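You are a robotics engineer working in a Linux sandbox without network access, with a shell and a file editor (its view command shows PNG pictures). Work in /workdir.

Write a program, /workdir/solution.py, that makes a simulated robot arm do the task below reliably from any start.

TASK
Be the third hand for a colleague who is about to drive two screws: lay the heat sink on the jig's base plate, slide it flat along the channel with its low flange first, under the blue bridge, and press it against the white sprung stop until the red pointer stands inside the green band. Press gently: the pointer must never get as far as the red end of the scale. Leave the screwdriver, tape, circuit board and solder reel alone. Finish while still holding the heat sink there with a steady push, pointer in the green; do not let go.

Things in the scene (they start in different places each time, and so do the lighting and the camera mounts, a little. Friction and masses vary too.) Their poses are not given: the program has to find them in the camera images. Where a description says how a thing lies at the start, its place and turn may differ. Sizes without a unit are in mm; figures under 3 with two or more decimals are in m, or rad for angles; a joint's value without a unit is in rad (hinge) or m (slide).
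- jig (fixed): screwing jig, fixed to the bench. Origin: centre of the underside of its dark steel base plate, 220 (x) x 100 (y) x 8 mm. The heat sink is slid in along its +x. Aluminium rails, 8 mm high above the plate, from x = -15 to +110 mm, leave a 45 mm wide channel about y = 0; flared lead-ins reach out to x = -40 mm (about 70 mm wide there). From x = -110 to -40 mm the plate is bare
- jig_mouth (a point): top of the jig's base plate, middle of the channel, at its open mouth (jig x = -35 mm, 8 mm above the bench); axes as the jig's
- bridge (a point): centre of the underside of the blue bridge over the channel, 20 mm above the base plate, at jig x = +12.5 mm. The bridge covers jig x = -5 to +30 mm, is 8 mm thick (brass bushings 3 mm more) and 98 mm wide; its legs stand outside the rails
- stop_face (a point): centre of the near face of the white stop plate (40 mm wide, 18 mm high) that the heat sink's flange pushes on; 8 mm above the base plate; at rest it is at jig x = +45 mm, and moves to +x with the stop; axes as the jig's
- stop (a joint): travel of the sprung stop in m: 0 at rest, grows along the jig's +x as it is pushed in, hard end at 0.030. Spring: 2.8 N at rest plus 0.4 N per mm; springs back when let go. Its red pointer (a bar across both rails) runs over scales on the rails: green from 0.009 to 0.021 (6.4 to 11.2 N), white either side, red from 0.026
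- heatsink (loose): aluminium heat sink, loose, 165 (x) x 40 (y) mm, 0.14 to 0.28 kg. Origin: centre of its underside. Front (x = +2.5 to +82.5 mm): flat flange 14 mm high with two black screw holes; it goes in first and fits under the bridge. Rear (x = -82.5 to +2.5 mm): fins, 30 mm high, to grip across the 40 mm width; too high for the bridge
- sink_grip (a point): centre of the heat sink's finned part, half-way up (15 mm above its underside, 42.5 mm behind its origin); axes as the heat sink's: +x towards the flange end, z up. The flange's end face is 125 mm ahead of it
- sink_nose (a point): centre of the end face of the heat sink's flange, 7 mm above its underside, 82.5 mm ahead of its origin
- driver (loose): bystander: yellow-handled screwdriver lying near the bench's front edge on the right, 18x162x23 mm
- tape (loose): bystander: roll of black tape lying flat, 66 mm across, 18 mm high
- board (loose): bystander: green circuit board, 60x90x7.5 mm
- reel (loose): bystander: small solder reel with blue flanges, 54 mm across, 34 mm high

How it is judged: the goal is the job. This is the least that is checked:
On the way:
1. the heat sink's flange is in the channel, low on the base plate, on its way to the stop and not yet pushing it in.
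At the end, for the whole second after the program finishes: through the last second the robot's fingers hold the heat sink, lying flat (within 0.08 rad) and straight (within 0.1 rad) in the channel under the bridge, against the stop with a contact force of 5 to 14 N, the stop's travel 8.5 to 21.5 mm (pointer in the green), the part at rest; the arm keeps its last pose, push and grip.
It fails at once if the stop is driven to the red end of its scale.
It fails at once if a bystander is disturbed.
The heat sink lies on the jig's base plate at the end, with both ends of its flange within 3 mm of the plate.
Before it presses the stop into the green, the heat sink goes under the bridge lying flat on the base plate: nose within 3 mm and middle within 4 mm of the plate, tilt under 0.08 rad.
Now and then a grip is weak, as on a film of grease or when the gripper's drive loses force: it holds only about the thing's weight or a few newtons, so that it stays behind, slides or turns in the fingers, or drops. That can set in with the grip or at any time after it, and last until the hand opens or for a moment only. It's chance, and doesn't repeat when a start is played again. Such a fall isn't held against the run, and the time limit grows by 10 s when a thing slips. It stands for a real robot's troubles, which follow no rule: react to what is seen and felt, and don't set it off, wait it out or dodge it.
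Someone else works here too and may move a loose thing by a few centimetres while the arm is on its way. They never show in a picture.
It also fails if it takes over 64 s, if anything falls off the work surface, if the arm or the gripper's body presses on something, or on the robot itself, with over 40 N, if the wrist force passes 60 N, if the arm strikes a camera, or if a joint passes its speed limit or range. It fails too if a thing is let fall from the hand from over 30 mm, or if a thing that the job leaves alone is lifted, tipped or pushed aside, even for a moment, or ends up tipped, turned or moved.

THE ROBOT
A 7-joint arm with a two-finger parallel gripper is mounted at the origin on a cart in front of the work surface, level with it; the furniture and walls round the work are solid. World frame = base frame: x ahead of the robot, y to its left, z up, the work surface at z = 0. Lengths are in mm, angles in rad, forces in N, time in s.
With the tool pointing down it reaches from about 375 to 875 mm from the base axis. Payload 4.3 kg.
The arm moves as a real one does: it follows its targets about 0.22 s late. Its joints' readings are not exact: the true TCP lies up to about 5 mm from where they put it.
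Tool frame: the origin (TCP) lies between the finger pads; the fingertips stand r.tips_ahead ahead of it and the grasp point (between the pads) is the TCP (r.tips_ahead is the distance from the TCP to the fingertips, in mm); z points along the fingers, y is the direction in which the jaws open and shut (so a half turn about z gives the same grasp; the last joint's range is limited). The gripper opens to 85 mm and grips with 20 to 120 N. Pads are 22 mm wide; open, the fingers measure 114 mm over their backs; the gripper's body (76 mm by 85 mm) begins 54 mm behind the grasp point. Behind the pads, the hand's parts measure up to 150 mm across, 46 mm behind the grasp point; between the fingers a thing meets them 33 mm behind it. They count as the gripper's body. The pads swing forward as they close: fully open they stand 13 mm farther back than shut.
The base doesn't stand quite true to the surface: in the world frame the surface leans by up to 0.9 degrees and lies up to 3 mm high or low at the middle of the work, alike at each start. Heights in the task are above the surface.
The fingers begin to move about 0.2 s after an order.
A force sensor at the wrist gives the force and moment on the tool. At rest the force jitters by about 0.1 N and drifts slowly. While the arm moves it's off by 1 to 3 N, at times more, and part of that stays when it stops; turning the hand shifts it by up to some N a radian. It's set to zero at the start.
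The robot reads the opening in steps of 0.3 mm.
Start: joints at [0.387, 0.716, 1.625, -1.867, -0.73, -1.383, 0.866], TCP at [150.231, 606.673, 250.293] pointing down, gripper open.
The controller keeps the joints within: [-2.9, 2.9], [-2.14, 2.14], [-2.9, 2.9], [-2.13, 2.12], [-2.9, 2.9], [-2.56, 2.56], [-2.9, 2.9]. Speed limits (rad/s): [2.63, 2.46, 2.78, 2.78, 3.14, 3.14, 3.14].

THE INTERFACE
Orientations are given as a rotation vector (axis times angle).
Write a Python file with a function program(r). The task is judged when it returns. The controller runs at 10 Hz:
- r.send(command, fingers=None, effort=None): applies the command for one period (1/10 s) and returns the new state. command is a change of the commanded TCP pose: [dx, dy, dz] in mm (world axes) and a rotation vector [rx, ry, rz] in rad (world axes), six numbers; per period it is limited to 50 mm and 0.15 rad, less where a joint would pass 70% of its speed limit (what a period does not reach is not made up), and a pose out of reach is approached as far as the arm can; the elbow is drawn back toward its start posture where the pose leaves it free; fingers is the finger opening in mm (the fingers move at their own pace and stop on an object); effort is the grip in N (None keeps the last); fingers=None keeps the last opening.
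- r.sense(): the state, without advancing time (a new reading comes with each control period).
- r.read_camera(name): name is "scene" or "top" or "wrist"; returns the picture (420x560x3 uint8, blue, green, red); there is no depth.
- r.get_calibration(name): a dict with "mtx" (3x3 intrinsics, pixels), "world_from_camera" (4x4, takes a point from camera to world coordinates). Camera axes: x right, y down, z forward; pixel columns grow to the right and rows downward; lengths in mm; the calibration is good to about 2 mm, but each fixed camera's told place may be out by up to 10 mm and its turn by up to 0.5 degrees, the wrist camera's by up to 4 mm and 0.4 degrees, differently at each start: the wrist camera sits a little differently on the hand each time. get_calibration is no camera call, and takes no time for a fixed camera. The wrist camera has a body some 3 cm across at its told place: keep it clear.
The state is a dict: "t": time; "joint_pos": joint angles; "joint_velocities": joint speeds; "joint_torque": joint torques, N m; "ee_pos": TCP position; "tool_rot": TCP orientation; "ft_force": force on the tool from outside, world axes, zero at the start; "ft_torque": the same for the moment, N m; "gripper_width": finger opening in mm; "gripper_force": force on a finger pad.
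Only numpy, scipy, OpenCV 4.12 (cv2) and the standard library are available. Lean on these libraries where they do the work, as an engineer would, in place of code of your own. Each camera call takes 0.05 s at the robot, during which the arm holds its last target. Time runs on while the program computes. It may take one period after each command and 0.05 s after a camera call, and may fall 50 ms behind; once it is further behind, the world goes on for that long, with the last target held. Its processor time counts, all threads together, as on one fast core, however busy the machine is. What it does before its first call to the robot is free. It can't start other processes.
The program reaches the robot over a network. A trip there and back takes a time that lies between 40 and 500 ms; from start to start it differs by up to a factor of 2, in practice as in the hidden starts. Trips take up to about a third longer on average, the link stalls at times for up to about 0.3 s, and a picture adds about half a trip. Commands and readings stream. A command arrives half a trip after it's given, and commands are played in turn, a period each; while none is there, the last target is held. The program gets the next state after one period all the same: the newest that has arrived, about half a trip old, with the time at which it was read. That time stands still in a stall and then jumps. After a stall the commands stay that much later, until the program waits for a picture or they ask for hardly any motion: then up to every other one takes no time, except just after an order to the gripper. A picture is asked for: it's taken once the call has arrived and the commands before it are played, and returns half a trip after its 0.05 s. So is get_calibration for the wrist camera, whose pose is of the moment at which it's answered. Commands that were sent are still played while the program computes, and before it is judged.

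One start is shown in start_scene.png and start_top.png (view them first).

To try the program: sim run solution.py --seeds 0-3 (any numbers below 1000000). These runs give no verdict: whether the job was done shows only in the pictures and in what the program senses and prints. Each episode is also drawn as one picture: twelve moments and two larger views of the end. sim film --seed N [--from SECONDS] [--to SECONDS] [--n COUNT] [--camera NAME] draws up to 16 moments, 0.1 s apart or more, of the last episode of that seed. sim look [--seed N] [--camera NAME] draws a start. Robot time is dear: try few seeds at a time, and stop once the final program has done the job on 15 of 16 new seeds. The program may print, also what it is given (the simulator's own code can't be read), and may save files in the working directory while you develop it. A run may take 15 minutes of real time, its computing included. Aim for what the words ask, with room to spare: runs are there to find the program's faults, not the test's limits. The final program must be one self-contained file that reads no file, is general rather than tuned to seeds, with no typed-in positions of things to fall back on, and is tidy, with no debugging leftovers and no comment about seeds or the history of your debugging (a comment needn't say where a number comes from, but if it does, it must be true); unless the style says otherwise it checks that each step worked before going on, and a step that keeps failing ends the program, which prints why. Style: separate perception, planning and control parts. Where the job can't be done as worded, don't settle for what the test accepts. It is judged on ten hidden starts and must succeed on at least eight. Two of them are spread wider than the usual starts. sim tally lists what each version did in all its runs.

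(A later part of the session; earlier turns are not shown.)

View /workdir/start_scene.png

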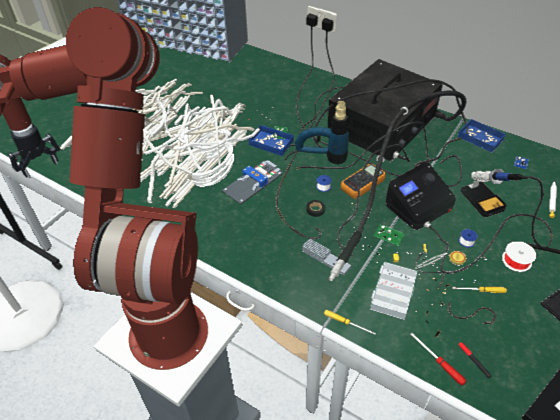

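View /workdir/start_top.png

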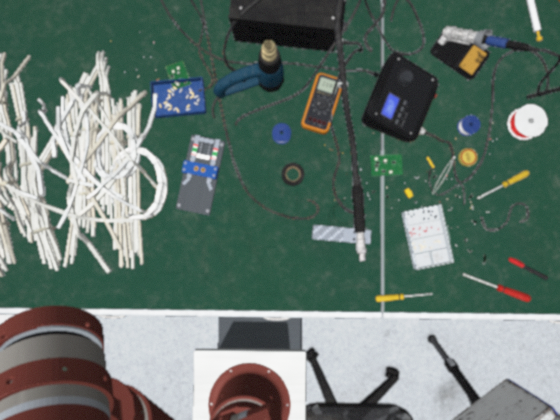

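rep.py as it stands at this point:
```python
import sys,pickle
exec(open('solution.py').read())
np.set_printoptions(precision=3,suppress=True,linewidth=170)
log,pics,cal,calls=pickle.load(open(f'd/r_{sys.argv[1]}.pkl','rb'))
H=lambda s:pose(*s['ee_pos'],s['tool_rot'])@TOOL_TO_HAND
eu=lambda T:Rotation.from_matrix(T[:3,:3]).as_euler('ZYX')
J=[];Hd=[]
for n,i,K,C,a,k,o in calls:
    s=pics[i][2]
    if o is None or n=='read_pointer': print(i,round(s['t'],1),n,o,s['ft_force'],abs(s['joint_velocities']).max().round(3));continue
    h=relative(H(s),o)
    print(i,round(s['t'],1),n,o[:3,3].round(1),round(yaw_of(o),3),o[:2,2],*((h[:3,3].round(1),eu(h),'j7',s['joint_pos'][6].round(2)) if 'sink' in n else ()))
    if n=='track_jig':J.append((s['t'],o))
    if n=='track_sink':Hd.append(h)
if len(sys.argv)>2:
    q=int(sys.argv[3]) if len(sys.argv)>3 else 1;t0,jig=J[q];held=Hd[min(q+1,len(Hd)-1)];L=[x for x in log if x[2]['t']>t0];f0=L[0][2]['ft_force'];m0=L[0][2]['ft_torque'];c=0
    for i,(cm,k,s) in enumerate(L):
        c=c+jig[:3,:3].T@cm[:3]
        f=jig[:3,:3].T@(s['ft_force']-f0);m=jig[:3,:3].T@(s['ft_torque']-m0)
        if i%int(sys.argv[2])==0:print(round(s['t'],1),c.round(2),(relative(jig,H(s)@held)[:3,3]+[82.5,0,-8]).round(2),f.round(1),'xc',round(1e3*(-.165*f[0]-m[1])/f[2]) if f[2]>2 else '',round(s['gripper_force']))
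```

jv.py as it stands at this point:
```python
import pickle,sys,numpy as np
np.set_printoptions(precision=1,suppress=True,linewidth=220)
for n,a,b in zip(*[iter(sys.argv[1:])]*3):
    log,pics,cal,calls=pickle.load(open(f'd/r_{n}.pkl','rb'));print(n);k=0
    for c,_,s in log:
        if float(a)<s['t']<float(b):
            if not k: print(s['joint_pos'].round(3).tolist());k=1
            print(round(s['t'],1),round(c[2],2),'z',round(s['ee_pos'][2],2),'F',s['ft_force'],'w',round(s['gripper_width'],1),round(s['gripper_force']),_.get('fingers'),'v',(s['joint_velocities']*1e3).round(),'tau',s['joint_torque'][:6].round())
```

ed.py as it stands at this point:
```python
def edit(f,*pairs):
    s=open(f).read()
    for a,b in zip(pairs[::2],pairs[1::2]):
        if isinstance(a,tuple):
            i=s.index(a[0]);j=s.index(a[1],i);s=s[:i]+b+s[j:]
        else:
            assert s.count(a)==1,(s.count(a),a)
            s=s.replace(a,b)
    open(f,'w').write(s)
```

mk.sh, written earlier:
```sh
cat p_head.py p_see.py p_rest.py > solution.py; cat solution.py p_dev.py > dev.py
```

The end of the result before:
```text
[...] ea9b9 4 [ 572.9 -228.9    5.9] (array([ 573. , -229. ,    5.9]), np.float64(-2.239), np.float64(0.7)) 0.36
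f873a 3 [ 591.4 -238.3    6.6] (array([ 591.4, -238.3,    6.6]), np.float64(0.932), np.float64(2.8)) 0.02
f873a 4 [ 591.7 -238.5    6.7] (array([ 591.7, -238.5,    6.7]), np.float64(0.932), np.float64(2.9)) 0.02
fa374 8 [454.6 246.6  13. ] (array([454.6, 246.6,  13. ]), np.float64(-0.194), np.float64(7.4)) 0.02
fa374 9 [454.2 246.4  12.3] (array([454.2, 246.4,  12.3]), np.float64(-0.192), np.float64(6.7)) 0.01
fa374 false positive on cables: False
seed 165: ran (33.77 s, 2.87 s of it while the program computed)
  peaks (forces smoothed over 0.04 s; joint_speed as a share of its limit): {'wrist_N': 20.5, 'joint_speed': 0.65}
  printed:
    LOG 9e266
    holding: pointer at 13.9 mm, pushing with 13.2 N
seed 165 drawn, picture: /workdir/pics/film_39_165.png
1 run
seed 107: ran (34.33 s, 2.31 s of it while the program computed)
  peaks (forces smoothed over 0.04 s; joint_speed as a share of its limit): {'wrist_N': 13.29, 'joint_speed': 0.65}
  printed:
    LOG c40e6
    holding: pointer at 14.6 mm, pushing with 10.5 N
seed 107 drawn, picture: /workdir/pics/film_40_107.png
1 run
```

```bash
cd /workdir; python3 rep.py 9e266 1 | grep -v find_ | (head -12; tail -24); python3 jv.py 9e266 27.5 40 | tail -12; python3 rep.py d402e | grep track; python3 rep.py b610d | grep track; sed -n '/- planning/,$p' solution.py
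```

```text
5 19.1 track_sink [ 482.5 -281.3   54.9] -0.099 [-0.005 -0.002] [ 16.3   1.6 -27.5] [-0.006  0.002 -0.   ] j7 -0.05
6 22.0 track_sink [418.6  42.4  51.5] 0.27 [0.008 0.005] [ 16.3   1.6 -27.8] [-0.006  0.002  0.   ] j7 -0.28
6 22.0 track_jig [526.4  73.5   0.4] 0.273 [-0.005  0.   ]
7 24.1 track_sink [422.2  44.6  13.9] 0.274 [0.007 0.004] [ 16.3   1.6 -27.8] [-0.005  0.002  0.   ] j7 -0.33
7 24.1 track_jig [524.9  72.9  -0.5] 0.272 [-0.002  0.001]
8 28.8 track_jig [525.1  72.6   0.6] 0.27 [-0.001 -0.   ]
8 28.8 track_sink [483.9  61.7   8.8] 0.273 [0.01  0.004] [ 16.5   1.7 -27. ] [-0.004  0.002 -0.   ] j7 -0.28
9 31.5 track_jig [525.1  73.1   0.7] 0.271 [-0.001 -0.   ]
9 31.5 read_pointer 13.900000000000016 [-11.107  -1.516  14.973] 0.001
10 32.4 track_jig [525.1  73.1   0.7] 0.271 [-0.001 -0.   ]
10 32.4 read_pointer 13.900000000000016 [-11.178  -1.572  15.02 ] 0.001
24.2 [-0.07 -0.01 -0.14] [-24.02   0.33   6.63] [0. 0. 0.] xc  21
9e266
[0.343, 0.721, -0.173, -2.01, 0.266, -0.44, -0.307]
27.5 0.01 z 35.73 F [1.  0.6 1.1] w 39.7 21 None v [  3.  35.  -2. 101. -25. -66.  36.] tau [ 24. -66. -25.  35.  -7.  -6.]
27.6 0.01 z 35.73 F [1.3 0.7 0.8] w 39.7 21 None v [  4.  35.  -0. 101. -24. -66.  35.] tau [ 24. -67. -25.  35.  -7.  -6.]
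28.9 0.0 z 35.92 F [1.7 1.7 0.2] w 39.7 21 None v [-2. -0.  0. -0.  0.  1. -0.] tau [-23. -69.   1.  33.  -7.  -5.]
29.3 0.0 z 35.82 F [1.  0.7 0.5] w 39.7 21 None v [-15.  11.  25.  41. -48. -32.  36.] tau [-25. -68.   4.  39.  -8.  -5.]
29.6 0.01 z 35.78 F [0.7 0.6 1.1] w 39.7 21 None v [-18.   4.  29.  31. -63. -30.  49.] tau [-26. -68.   6.  40.  -8.  -5.]
30.0 0.02 z 35.7 F [-3.7 -0.7  1.7] w 39.7 21 None v [-23.   3.  41.  33. -67. -20.  57.] tau [-23. -72.   3.  39.  -7.  -4.]
30.4 0.03 z 35.73 F [-5.1 -0.7  2.6] w 39.7 21 None v [-28.   0.  48.  29. -79. -19.  66.] tau [-25. -70.   5.  41.  -8.  -3.]
5 18.3 track_sink [ 541.  -174.7   57.5] 1.557 [-0.005 -0.001] [ 16.7   3.  -27.5] [-0.008 -0.     0.   ] j7 -0.99
6 23.3 track_sink [494.9 266.9  55. ] -0.195 [ 0.008 -0.003] [ 16.7   2.9 -27.9] [-0.004 -0.    -0.   ] j7 1.12
6 23.3 track_jig [602.  246.1   4. ] -0.2 [-0.004 -0.002]
7 25.4 track_sink [495.4 267.7  17.7] -0.2 [ 0.009 -0.004] [ 16.7   2.9 -27.9] [-0.005 -0.    -0.   ] j7 1.17
7 25.4 track_jig [602.  245.8   2.3] -0.2 [-0.002 -0.002]
8 30.4 track_jig [602.5 245.6   3.7] -0.201 [-0.002 -0.004]
8 30.4 track_sink [560.2 255.3  12.4] -0.206 [ 0.011 -0.004] [ 16.9   3.8 -26.1] [-0.012 -0.    -0.   ] j7 1.22
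9 33.8 track_jig [602.3 245.7   3.6] -0.2 [-0.003 -0.004]
10 34.8 track_jig [602.2 245.7   3.6] -0.2 [-0.003 -0.004]
5 18.2 track_sink [537.9 -39.6  56.8] 2.151 [-0.003  0.005] [ 16.4  -1.  -27.2] [-0.001  0.001 -0.   ] j7 -1.49
6 23.0 track_sink [530.7 224.3  55.9] 0.083 [0.009 0.006] [ 16.4  -1.3 -27.6] [ 0.002  0.001 -0.   ] j7 0.83
6 23.0 track_jig [639.  234.2   4.5] 0.081 [-0.004  0.004]
7 25.0 track_sink [530.6 225.6  18.3] 0.082 [0.008 0.005] [ 16.4  -1.3 -27.5] [ 0.002  0.001 -0.   ] j7 0.89
7 25.0 track_jig [639.  234.2   3.5] 0.083 [-0.005  0.003]
8 29.7 track_jig [639.2 234.3   4.3] 0.08 [-0.004  0.003]
8 29.7 track_sink [596.1 230.7  12.4] 0.082 [0.008 0.005] [ 16.6  -1.  -26.5] [ 0.     0.001 -0.   ] j7 0.97
9 32.6 track_jig [639.5 234.    4.4] 0.081 [-0.004  0.002]
10 33.6 track_jig [639.5 234.    4.4] 0.081 [-0.004  0.001]
# -------------------------------------------------------------------------- planning
# The "hand" frame is the tool frame turned over: z up, x towards the wrist camera.

GRIP = pose(-17.0, 0.0, 27.5)  # the hand on the sink: near its centre of mass, tips above the rails
OPENING, SHUT = 57.0, 30.0
CARRY_HEIGHT = 52.0            # of the sink's underside: clears the bridge and the bystanders
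HOVER = 42.0                   # of the hand above its grasp, for a close look
GLIDE_X = -26.0                # nose in the jig where the glide on to the plate begins
RAILS_X = -15.0                # and where it ends, at the start of the rails
REST_X = -12.0                 # nose in the jig where the sink can lie on the plate unheld
SAG = 5.0                      # room left under a slipped sink when it is set down
NOSE_DIP = 0.013               # rad
READY_X = STOP_X - 5.0         # nose in the jig before the press


def raised(matrix, height):
    return pose(z=height) @ matrix


def lying(jig, sink):
    """A sink that looks nearly flat is flat: the jig shows the bench's lean more exactly."""
    in_jig = relative(jig, sink)
    return jig @ flat_pose(*in_jig[:3, 3], yaw_of(in_jig)) if in_jig[2, 2] > np.cos(0.05) else sink


def between_pads(held):
    """The sink's pose in the hand once the pads have centred it and squared it up."""
    return pose(held[0, 3], 0.0, held[2, 3], (0.0, turn_of(held)[1], 0.0))


def out_of_sight():
    """Hand pose that leaves the top camera a clear view of the work area."""
    return flat_pose(0, 0, 0, 1.1) @ pose(600.0, 0.0, 220.0)


def viewpoint(thing, yaw, height):
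    """Hand pose that puts a thing in the free part of the wrist picture."""
    return flat_pose(*thing[:2, 3], height, yaw) @ pose(-35.0, -5.0)


def grasp_pose(sink):
    return sink @ GRIP


def channel_pose(jig, held, nose_x, height):
    """Hand pose that holds the sink straight in the channel, the nose dipped by a hair.

    The nose then touches first and softly, as the sink can pivot between the pads.
    """
    level = jig @ pose(nose_x - NOSE_X, 0.0, PLATE_TOP + height) @ np.linalg.inv(held)
    return level @ pose(turn=(0.0, NOSE_DIP, 0.0))


def wrist_turn(start, goal, last_joint):
    """The turn about the vertical, the long way round if the last joint's range calls for it."""
    swing = wrap(np.arctan2(goal[1, 3], goal[0, 3]) - np.arctan2(start[1, 3], start[0, 3]))
    turns = wrap(yaw_of(goal) - yaw_of(start)) + 2 * np.pi * np.array([-1, 0, 1])
    # The elbow can help out at the upper end of the range, so that end is preferred.
    return turns[np.argmin(np.abs(last_joint - turns + swing - 0.5))]


def path(start, goal, speed, spin=None):
    """Poses, one per period, on a straight line with a smooth start and end."""
    if spin is None:
        spin = wrap(yaw_of(goal) - yaw_of(start))
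    shift = goal[:3, 3] - start[:3, 3]
    tilt = turn_of(relative(flat_pose(0, 0, 0, spin) @ start, goal))
    distance = np.linalg.norm(shift)
    seconds = max(distance / speed, np.sqrt(distance / 110.0), abs(spin) / 0.9, np.sqrt(abs(spin)), 0.2)
    poses = []
    for share in 0.5 - 0.5 * np.cos(np.linspace(0, np.pi, int(np.ceil(seconds / PERIOD)) + 1)[1:]):
        between = flat_pose(0, 0, 0, share * spin) @ start @ pose(turn=share * tilt)
        between[:3, 3] = start[:3, 3] + share * shift
        poses.append(between)
    return poses


def lined_up(hand, grasp, tolerance):
    aside = np.linalg.norm(hand[:2, 3] - grasp[:2, 3])
    return aside < tolerance and abs(yaw_of(relative(grasp, hand))) < tolerance / 60.0


def slip(held, seen):
    """How far the flange has moved in the plane of the pads."""
    middle = ((NOSE_X + FINS_FRONT) / 2, 0.0, FLANGE_TOP)
    along, _, up = apply(seen, middle) - apply(held, middle)
    return max(abs(along), abs(up))


def nose_in(jig, sink):
    """The lower edge of the sink's nose, in the jig."""
    return apply(relative(jig, sink), (NOSE_X, 0.0, 0.0))


def in_channel(jig, sink):
    x, y, z = nose_in(jig, sink)
    straight = abs(yaw_of(relative(jig, sink))) < 0.15
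    return straight and GLIDE_X < x < PLATE_HALF[0] and abs(y) < 8.0 and z < RAIL_TOP


# --------------------------------------------------------------------------- control

PERIOD = 0.1
STRIDE = 4.0         # per command along the channel: long enough to outrun the elbow's drift
ELBOW_FOLDED = -2.12
TOOL_TO_HAND = pose(turn=(np.pi, 0.0, 0.0))
GRIP_FORCE = 20.0    # light, so that the pads give way before the stiff arm can press hard
RESTING_FORCE = 3.0  # with which the sliding sink bears on the plate


class Arm:
    """Keeps track of the commanded pose, plays paths and takes pictures."""

    def __init__(self, robot):
        self.robot = robot
        self.state = robot.sense()
        self.target = self.hand
        wrist = robot.get_calibration("wrist")
        self.intrinsics = np.array(wrist["mtx"])
        self.state = robot.sense()
        self.mount = relative(self.hand, np.array(wrist["world_from_camera"]))

    @property
    def hand(self):
        return pose(*self.state["ee_pos"], self.state["tool_rot"]) @ TOOL_TO_HAND

    @property
    def force(self):
        return np.array(self.state["ft_force"])

    @property
    def still(self):
        return np.abs(self.state["joint_velocities"]).max() < 0.015

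    @property
    def holding(self):
        return abs(self.state["gripper_width"] - 2 * SINK_HALF_WIDTH) < 3.0

    @property
    def gripping(self):
        return self.holding and self.state["gripper_force"] > 0.6 * GRIP_FORCE

    def step(self, goal, fingers=None):
        command = np.r_[goal[:3, 3] - self.target[:3, 3], turn_of(goal @ np.linalg.inv(self.target))]
        self.state = self.robot.send(command, fingers=fingers, effort=None if fingers is None else GRIP_FORCE)
        self.target = goal

    def wait(self, periods):
        """Hold still; returns the mean force over that time."""
        forces = []
        for _ in range(periods):
            self.step(self.target)
            forces.append(self.force)
        return np.mean(forces, axis=0)

    def flush(self):
        """Wait until the commands sent so far have been played."""
        self.robot.get_calibration("wrist")
        self.state = self.robot.sense()

    def settle(self):
        self.wait(2)
        self.flush()
        for _ in range(15):
            if self.still:
                break
            self.wait(1)

    def coast(self):
        """Come to rest without commands.

        Idle commands let the elbow drift, and in contact the joints that reverse against
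        their friction shift the hand by millimetres.
        """
        self.flush()
        played = self.state["t"]
        for _ in range(20):
            self.flush()
            waited = self.state["t"] - played
            if waited > 1.0 or (waited > 0.2 and self.still):
                break

    def move(self, goal, speed=250.0, any_way_round=False, until=lambda: False):
        """Move on a straight line; returns False if `until` cut the move short."""
        spin = wrist_turn(self.target, goal, self.state["joint_pos"][-1]) if any_way_round else None
        for between in path(self.target, goal, speed, spin):
            self.step(between)
            if until():
                return False
        return True

    def fold_elbow(self):
        """Reach out and back, which swings the elbow aside and leaves it fully folded.

        The controller lets the elbow drift only as it unfolds. Near the base that drift
        reverses the shoulder, which then sticks while the hand dips. From a folded elbow
        the slide is over before this can happen.
        """
        _, _, swivel, elbow = self.state["joint_pos"][:4]
        if swivel > 0.35 or elbow < ELBOW_FOLDED + 0.02:
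            return
        home = self.target
        outward = home[:2, 3] / np.linalg.norm(home[:2, 3])
        self.move(pose(*90.0 * outward) @ home)
        self.wait(12)
        self.move(home)

    def wait_for_fingers(self, rise=0.0):
        for _ in range(3):
            self.step(raised(self.target, rise))
        self.flush()
        for _ in range(15):
            before = self.state
            self.step(raised(self.target, rise))
            moved = abs(self.state["gripper_width"] - before["gripper_width"])
            if self.state["t"] > before["t"] and moved < 0.4:
                break

    def open(self):
        self.step(self.target, fingers=OPENING)
        self.wait_for_fingers()

    def close(self):
        """Close slowly, rising a little, as the pads swing forward and would press the sink down."""
        for opening in (48.0, 44.0, 42.0, 41.0, 40.0, SHUT):
            self.step(raised(self.target, 0.2), fingers=opening)
        self.wait_for_fingers(rise=0.2)

    def top_view(self):
        calibration = self.robot.get_calibration("top")
        return View(self.robot.read_camera("top"), np.array(calibration["mtx"]),
                    np.array(calibration["world_from_camera"]))

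    def wrist_view(self, touching=False):
        """A picture with the arm at rest."""
        if touching:
            self.coast()
        else:
            self.settle()
        picture = self.robot.read_camera("wrist")
        self.state = self.robot.sense()
        if not touching:
            self.target = self.hand  # the controller drops what a period could not reach
        return View(picture, self.intrinsics, self.hand @ self.mount)


# --------------------------------------------------------------------------- the job

class Job:
    """The steps of the job. Each raises StepFailed if its check fails."""

    ATTEMPTS = 4

    def __init__(self, robot):
        self.arm = Arm(robot)
        self.top = None          # the top camera's view, while it still shows where the sink lies
        self.jig = None          # pose in the world
        self.sink = None         # pose in the world where it was last known to lie
        self.seen_close = False  # whether the wrist camera found it there after it was put down
        self.held = None         # pose of the sink in the hand, while it is gripped
        self.unloaded = None     # force reading with nothing touched

    def run(self):
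        self.locate()
        for _ in range(self.ATTEMPTS):
            try:
                self.reach()
                self.grip()
                if not in_channel(self.jig, self.sink):
                    self.carry()
                self.line_up()
                self.slide_in()
                self.press()
                return
            except StepFailed as failure:
                print(f"{self.arm.state['t']:.1f} s: {failure}")
                self.put_down()
        raise StepFailed(f"no success in {self.ATTEMPTS} attempts")

    @property
    def contact(self):
        """Force on the held sink, in the jig's axes."""
        return self.jig[:3, :3].T @ (self.arm.force - self.unloaded)

    def locate(self):
        """Find both things roughly, then the jig exactly; a wrong match gives way to the next best."""
        self.top = self.arm.top_view()
        self.sink = survey(self.top, SINK_LOOK, "heat sink")
        rough = None
        for height in (130.0, 160.0, 160.0):
            rough = survey(self.top, JIG_LOOK, "jig", other_than=rough)
            self.arm.move(viewpoint(rough, yaw_of(rough), height), speed=220.0, any_way_round=True)
            self.jig = find_jig(self.arm.wrist_view(), rough)
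            if self.jig is not None:
                return
        raise StepFailed("the wrist camera does not show the jig")

    def look_for_sink(self):
        """Find the sink from above; failing that, ask the top camera for another place to look."""
        arm = self.arm
        for height in (150.0, 150.0, 115.0):
            arm.move(viewpoint(self.sink, yaw_of(self.jig), height), any_way_round=True)
            sink = find_sink(arm.wrist_view(), self.sink, self.jig)
            if sink is not None:
                return lying(self.jig, sink)
            tried = self.sink
            if self.top is None:
                arm.move(out_of_sight(), any_way_round=True)
                self.top, tried = arm.top_view(), None
            self.sink = survey(self.top, SINK_LOOK, "heat sink", other_than=tried)
        raise StepFailed("the wrist camera does not show the heat sink")

    def reach(self):
        """Bring the open fingers round the fins, looking again on the way in case the sink moves."""
        arm = self.arm
        grasp = grasp_pose(self.sink)
        if arm.target[2, 3] < grasp[2, 3] + 10.0:  # just let go: the fingers are still round the fins
            arm.move(grasp, speed=30.0)
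            arm.settle()
            return
        if not self.seen_close:
            self.sink = self.look_for_sink()
        arm.step(arm.target, fingers=OPENING)
        arm.move(raised(grasp_pose(self.sink), HOVER), any_way_round=True)
        low = False
        for _ in range(6):
            sink = find_sink(arm.wrist_view(), self.sink, self.jig)
            if sink is None and low:  # hidden by the hand and the clutter: the grip will tell
                return
            if sink is None:
                raise StepFailed("lost sight of the heat sink")
            self.sink = lying(self.jig, sink)
            grasp = grasp_pose(self.sink)
            if low and lined_up(arm.hand, grasp, 3.5):
                return
            if lined_up(arm.hand, grasp, 7.0):
                if not low:
                    arm.move(raised(grasp, 24.0))
                arm.move(grasp, speed=35.0)
                low = True
            else:
                if low:
                    arm.move(raised(arm.target, HOVER))
                arm.move(raised(grasp, HOVER))
                low = False
        raise StepFailed("could not line up with the heat sink")

    def grip(self):
        arm = self.arm
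        self.held = between_pads(relative(raised(arm.hand, 0.7), self.sink))  # it rises as it closes
        self.unloaded = arm.force
        self.top = None
        arm.close()
        if not arm.gripping:
            arm.coast()
        if not arm.gripping:
            raise StepFailed("the fingers have no firm grip on the fins")

    def check_grip(self, view, tolerance, may_be_hidden=False):
        """The sink's pose in the hand, provided it is still where it was gripped."""
        if not self.arm.gripping:
            raise StepFailed("the fingers lost their grip")
        sink = track_sink(view, self.arm.hand @ self.held, self.jig)
        if sink is None and may_be_hidden:
            return self.held
        if sink is None or slip(self.held, relative(self.arm.hand, sink)) > tolerance:
            raise StepFailed("the heat sink slipped in the fingers")
        return relative(self.arm.hand, sink)

    def move_sink(self, goal, speed, any_way_round=False):
        arm = self.arm
        if not arm.move(goal, speed, any_way_round,
                        until=lambda: not arm.holding or np.linalg.norm(self.contact) > 18.0):
            raise StepFailed("the heat sink was lost or caught on the way")

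    def carry(self):
        arm = self.arm
        arm.move(raised(arm.target, CARRY_HEIGHT))
        self.held = self.check_grip(arm.wrist_view(), 4.0)
        above = channel_pose(self.jig, self.held, GLIDE_X, CARRY_HEIGHT - PLATE_TOP)
        self.move_sink(above, speed=180.0, any_way_round=True)
        self.measure(arm.wrist_view())
        arm.fold_elbow()

    def measure(self, view):
        """Take the sink and the jig from one picture, so that the arm's errors cancel."""
        if self.contact[2] > 4.0:
            raise StepFailed("the heat sink touches down too early")
        self.held = self.check_grip(view, 1.3)
        self.update_jig(view)

    def update_jig(self, view):
        """The jig is fixed, so its last pose stands if too much of it is hidden."""
        jig = track_jig(view, self.jig, self.arm.hand @ self.held)
        if jig is not None:
            self.jig = jig

    def line_up(self):
        """Hold the sink just above the plate, in front of the channel."""
        arm = self.arm
        height = 6.0
        if in_channel(self.jig, self.sink):
            height = 3.0  # leaves room under the bridge
            arm.settle()
        self.move_sink(channel_pose(self.jig, self.held, GLIDE_X, height), speed=40.0)
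        self.measure(arm.wrist_view())
        arm.move(channel_pose(self.jig, self.held, GLIDE_X, 2.2), speed=6.0)
        self.unloaded = arm.wait(3)

    def advance(self, distance, stride, rise=0.0, pause=False):
        """Move along the channel, resting lightly on the plate and yielding to the rails.

        Stops and returns False if the force against the motion is more than the stop's
        spring and friction explain.
        """
        arm = self.arm
        count = max(round(abs(distance) / stride), 1)
        for _ in range(count):
            along, sideways, up = self.contact
            if -along * np.sign(distance) > 18.0:
                return False
            aside = 0.02 * (sideways - np.clip(sideways, -2.0, 2.0))
            upward = rise / count + min(0.008 * (up - RESTING_FORCE), 0.2)
            arm.step(pose(*self.jig[:3, :3] @ (distance / count, aside, upward)) @ arm.target)
            if pause:
                arm.flush()
        return True

    def slide_in(self):
        """Lay the sink on the plate and slide it under the bridge, to just short of the stop."""
        if not (self.advance(RAILS_X - GLIDE_X, 1.2, rise=-1.2) and self.advance(READY_X - RAILS_X, STRIDE)):
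            raise StepFailed("the heat sink caught in the channel")
        view = self.arm.wrist_view(touching=True)
        self.update_jig(view)
        self.check_grip(view, 3.0, may_be_hidden=True)

    def press(self):
        """Push until two pictures running show the pointer at rest near the middle of the green."""
        arm = self.arm
        previous = None
        travel = self.travel_by_hand() - 1.0  # the arm gives a little under the spring's load
        for _ in range(7):
            if abs(travel - GREEN_MIDDLE) > 3.0:
                self.advance(GREEN_MIDDLE - travel, STRIDE, pause=True)
            view = arm.wrist_view(touching=True)
            self.update_jig(view)
            travel = read_pointer(view, self.jig)
            if travel is None:  # hidden: the sink's own place tells the travel, if it has not slipped
                self.check_grip(view, 3.0)
                travel = self.travel_by_hand()
            if not arm.gripping or abs(travel - self.travel_by_hand()) > 4.0:
                raise StepFailed("the pointer does not follow the hand: the heat sink slipped")
            push = -self.contact[0]
            steady = previous is not None and abs(travel - previous) < 0.5
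            if steady and abs(travel - GREEN_MIDDLE) <= 3.0 and push > 3.0:
                print(f"holding: pointer at {travel:.1f} mm, pushing with {push:.1f} N")
                return
            previous = travel
        raise StepFailed("the pointer did not come to rest in the green")

    def travel_by_hand(self):
        return nose_in(self.jig, self.arm.hand @ self.held)[0] - STOP_X

    def put_down(self):
        """After a failed step: set the sink down, let go and find where it lies."""
        arm = self.arm
        if self.held is not None:
            if arm.holding:
                self.lower()
            self.sink, self.held = arm.hand @ self.held, None
            arm.open()
            if in_channel(self.jig, self.sink):
                sink = find_sink_in_channel(arm.wrist_view(), self.jig)
                if sink is not None and in_channel(self.jig, sink):
                    self.sink = sink
                    return
        arm.move(raised(arm.target, 140.0 - arm.target[2, 3]))
        sink = find_sink(arm.wrist_view(), self.sink, self.jig)
        self.seen_close = sink is not None
        if self.seen_close:
            self.sink = lying(self.jig, sink)

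    def lower(self):
        """Take the load off the stop, or bring the sink down to just above the plate or the bench."""
        arm = self.arm
        sink = arm.target @ self.held
        nose_x = nose_in(self.jig, sink)[0]
        x, y, height = apply(relative(self.jig, sink), (GRIP[0, 3], 0.0, 0.0))
        if in_channel(self.jig, sink) and nose_x > REST_X:
            self.advance(-1.0, 0.3, rise=1.5)
            self.advance(min(READY_X - nose_x, -1.0), 2.0)
        elif self.contact[2] > 4.0:
            return
        elif abs(x) < PLATE_HALF[0] + 40.0 and abs(y) < PLATE_HALF[1] + 10.0:
            arm.move(channel_pose(self.jig, self.held, REST_X, max(height - PLATE_TOP, SAG)), speed=40.0)
            arm.move(channel_pose(self.jig, self.held, REST_X, SAG), speed=30.0, until=lambda: not arm.holding)
        else:
            arm.move(raised(arm.target, min(SAG - height, 0.0)), speed=30.0,
                     until=lambda: not arm.holding or self.contact[2] > 8.0)
        arm.coast()


def program(r):
    cv2.setNumThreads(1)
    try:
        Job(r).run()
    except StepFailed as failure:
        print(f"giving up: {failure}")
```

```bash
cd /workdir; python3 - <<'E'
from ed import edit
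edit('p_rest.py',"GREEN_MIDDLE - travel, STRIDE, pause","GREEN_MIDDLE - travel, PRESS_STRIDE, pause",
"ELBOW_FOLDED = -2.12\nTOOL_TO_HAND = pose(turn=(np.pi, 0.0, 0.0))\n","PRESS_STRIDE = 7.0   # the same at the stop, where the drift is stronger\n",
"PERIOD = 0.1\n","PERIOD = 0.1\nTOOL_TO_HAND = pose(turn=(np.pi, 0.0, 0.0))\nELBOW_FOLDED = -2.12\n",
"def measure(self, view):","def measure(self, view, may_be_hidden=False):","check_grip(view, 1.3)","check_grip(view, 1.3, may_be_hidden)",
"        self.measure(arm.wrist_view())\n        arm.move(","        self.measure(arm.wrist_view(), may_be_hidden=True)\n        arm.move(")
E
sh mk.sh; sim run solution.py --seeds 1000-1007 | tee f1.txt
```

```text
seed 1000: ran (34.51 s, 0.88 s of it while the program computed)
  peaks (forces smoothed over 0.04 s; joint_speed as a share of its limit): {'wrist_N': 19.35, 'joint_speed': 0.64}; upsets: ['heatsink was moved 30 mm at 7.7 s']
  printed:
    holding: pointer at 14.4 mm, pushing with 10.2 N
seed 1001: ran (51.19 s, 1.01 s of it while the program computed)
  peaks (forces smoothed over 0.04 s; joint_speed as a share of its limit): {'wrist_N': 22.86, 'joint_speed': 0.66}; upsets: ['heatsink was moved 31 mm at 7.9 s']
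  printed:
    18.4 s: the fingers lost their grip
    28.9 s: the fingers lost their grip
    holding: pointer at 14.8 mm, pushing with 10.3 N
seed 1002: ran (32.5 s, 0.92 s of it while the program computed)
  peaks (forces smoothed over 0.04 s; joint_speed as a share of its limit): {'wrist_N': 31.04, 'joint_speed': 0.68}
  printed:
    holding: pointer at 14.1 mm, pushing with 14.5 N
seed 1003: ran (33.31 s, 0.92 s of it while the program computed)
  peaks (forces smoothed over 0.04 s; joint_speed as a share of its limit): {'wrist_N': 23.77, 'joint_speed': 0.64}; upsets: ['heatsink was moved 34 mm at 6.3 s']
  printed:
    holding: pointer at 14.6 mm, pushing with 12.4 N
seed 1004: ran (27.14 s, 0.9 s of it while the program computed)
  peaks (forces smoothed over 0.04 s; joint_speed as a share of its limit): {'wrist_N': 37.2, 'joint_speed': 0.59}; upsets: ['heatsink was moved 32 mm at 3.8 s']
  printed:
    holding: pointer at 15.2 mm, pushing with 14.1 N
seed 1005: ran (31.72 s, 0.99 s of it while the program computed)
  peaks (forces smoothed over 0.04 s; joint_speed as a share of its limit): {'wrist_N': 22.61, 'joint_speed': 0.6}
  printed:
    holding: pointer at 15.2 mm, pushing with 11.4 N
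seed 1006: ran (31.8 s, 0.85 s of it while the program computed)
  peaks (forces smoothed over 0.04 s; joint_speed as a share of its limit): {'wrist_N': 16.69, 'joint_speed': 0.48}; upsets: ['heatsink was moved 27 mm at 7.6 s']
  printed:
    holding: pointer at 16.2 mm, pushing with 10.2 N
seed 1007: ran (42.25 s, 2.55 s of it while the program computed)
  peaks (forces smoothed over 0.04 s; joint_speed as a share of its limit): {'wrist_N': 23.87, 'joint_speed': 0.62}; upsets: ['heatsink was moved 19 mm at 7.3 s']
  printed:
    26.1 s: the heat sink slipped in the fingers
    holding: pointer at 15.2 mm, pushing with 10.7 N
seed 1000 drawn, picture: /workdir/pics/film_48_1000.png
seed 1001 drawn, picture: /workdir/pics/film_48_1001.png
seed 1002 drawn, picture: /workdir/pics/film_48_1002.png
seed 1003 drawn, picture: /workdir/pics/film_48_1003.png
seed 1004 drawn, picture: /workdir/pics/film_48_1004.png
seed 1005 drawn, picture: /workdir/pics/film_48_1005.png
seed 1006 drawn, picture: /workdir/pics/film_48_1006.png
seed 1007 drawn, picture: /workdir/pics/film_48_1007.png
8 run
```

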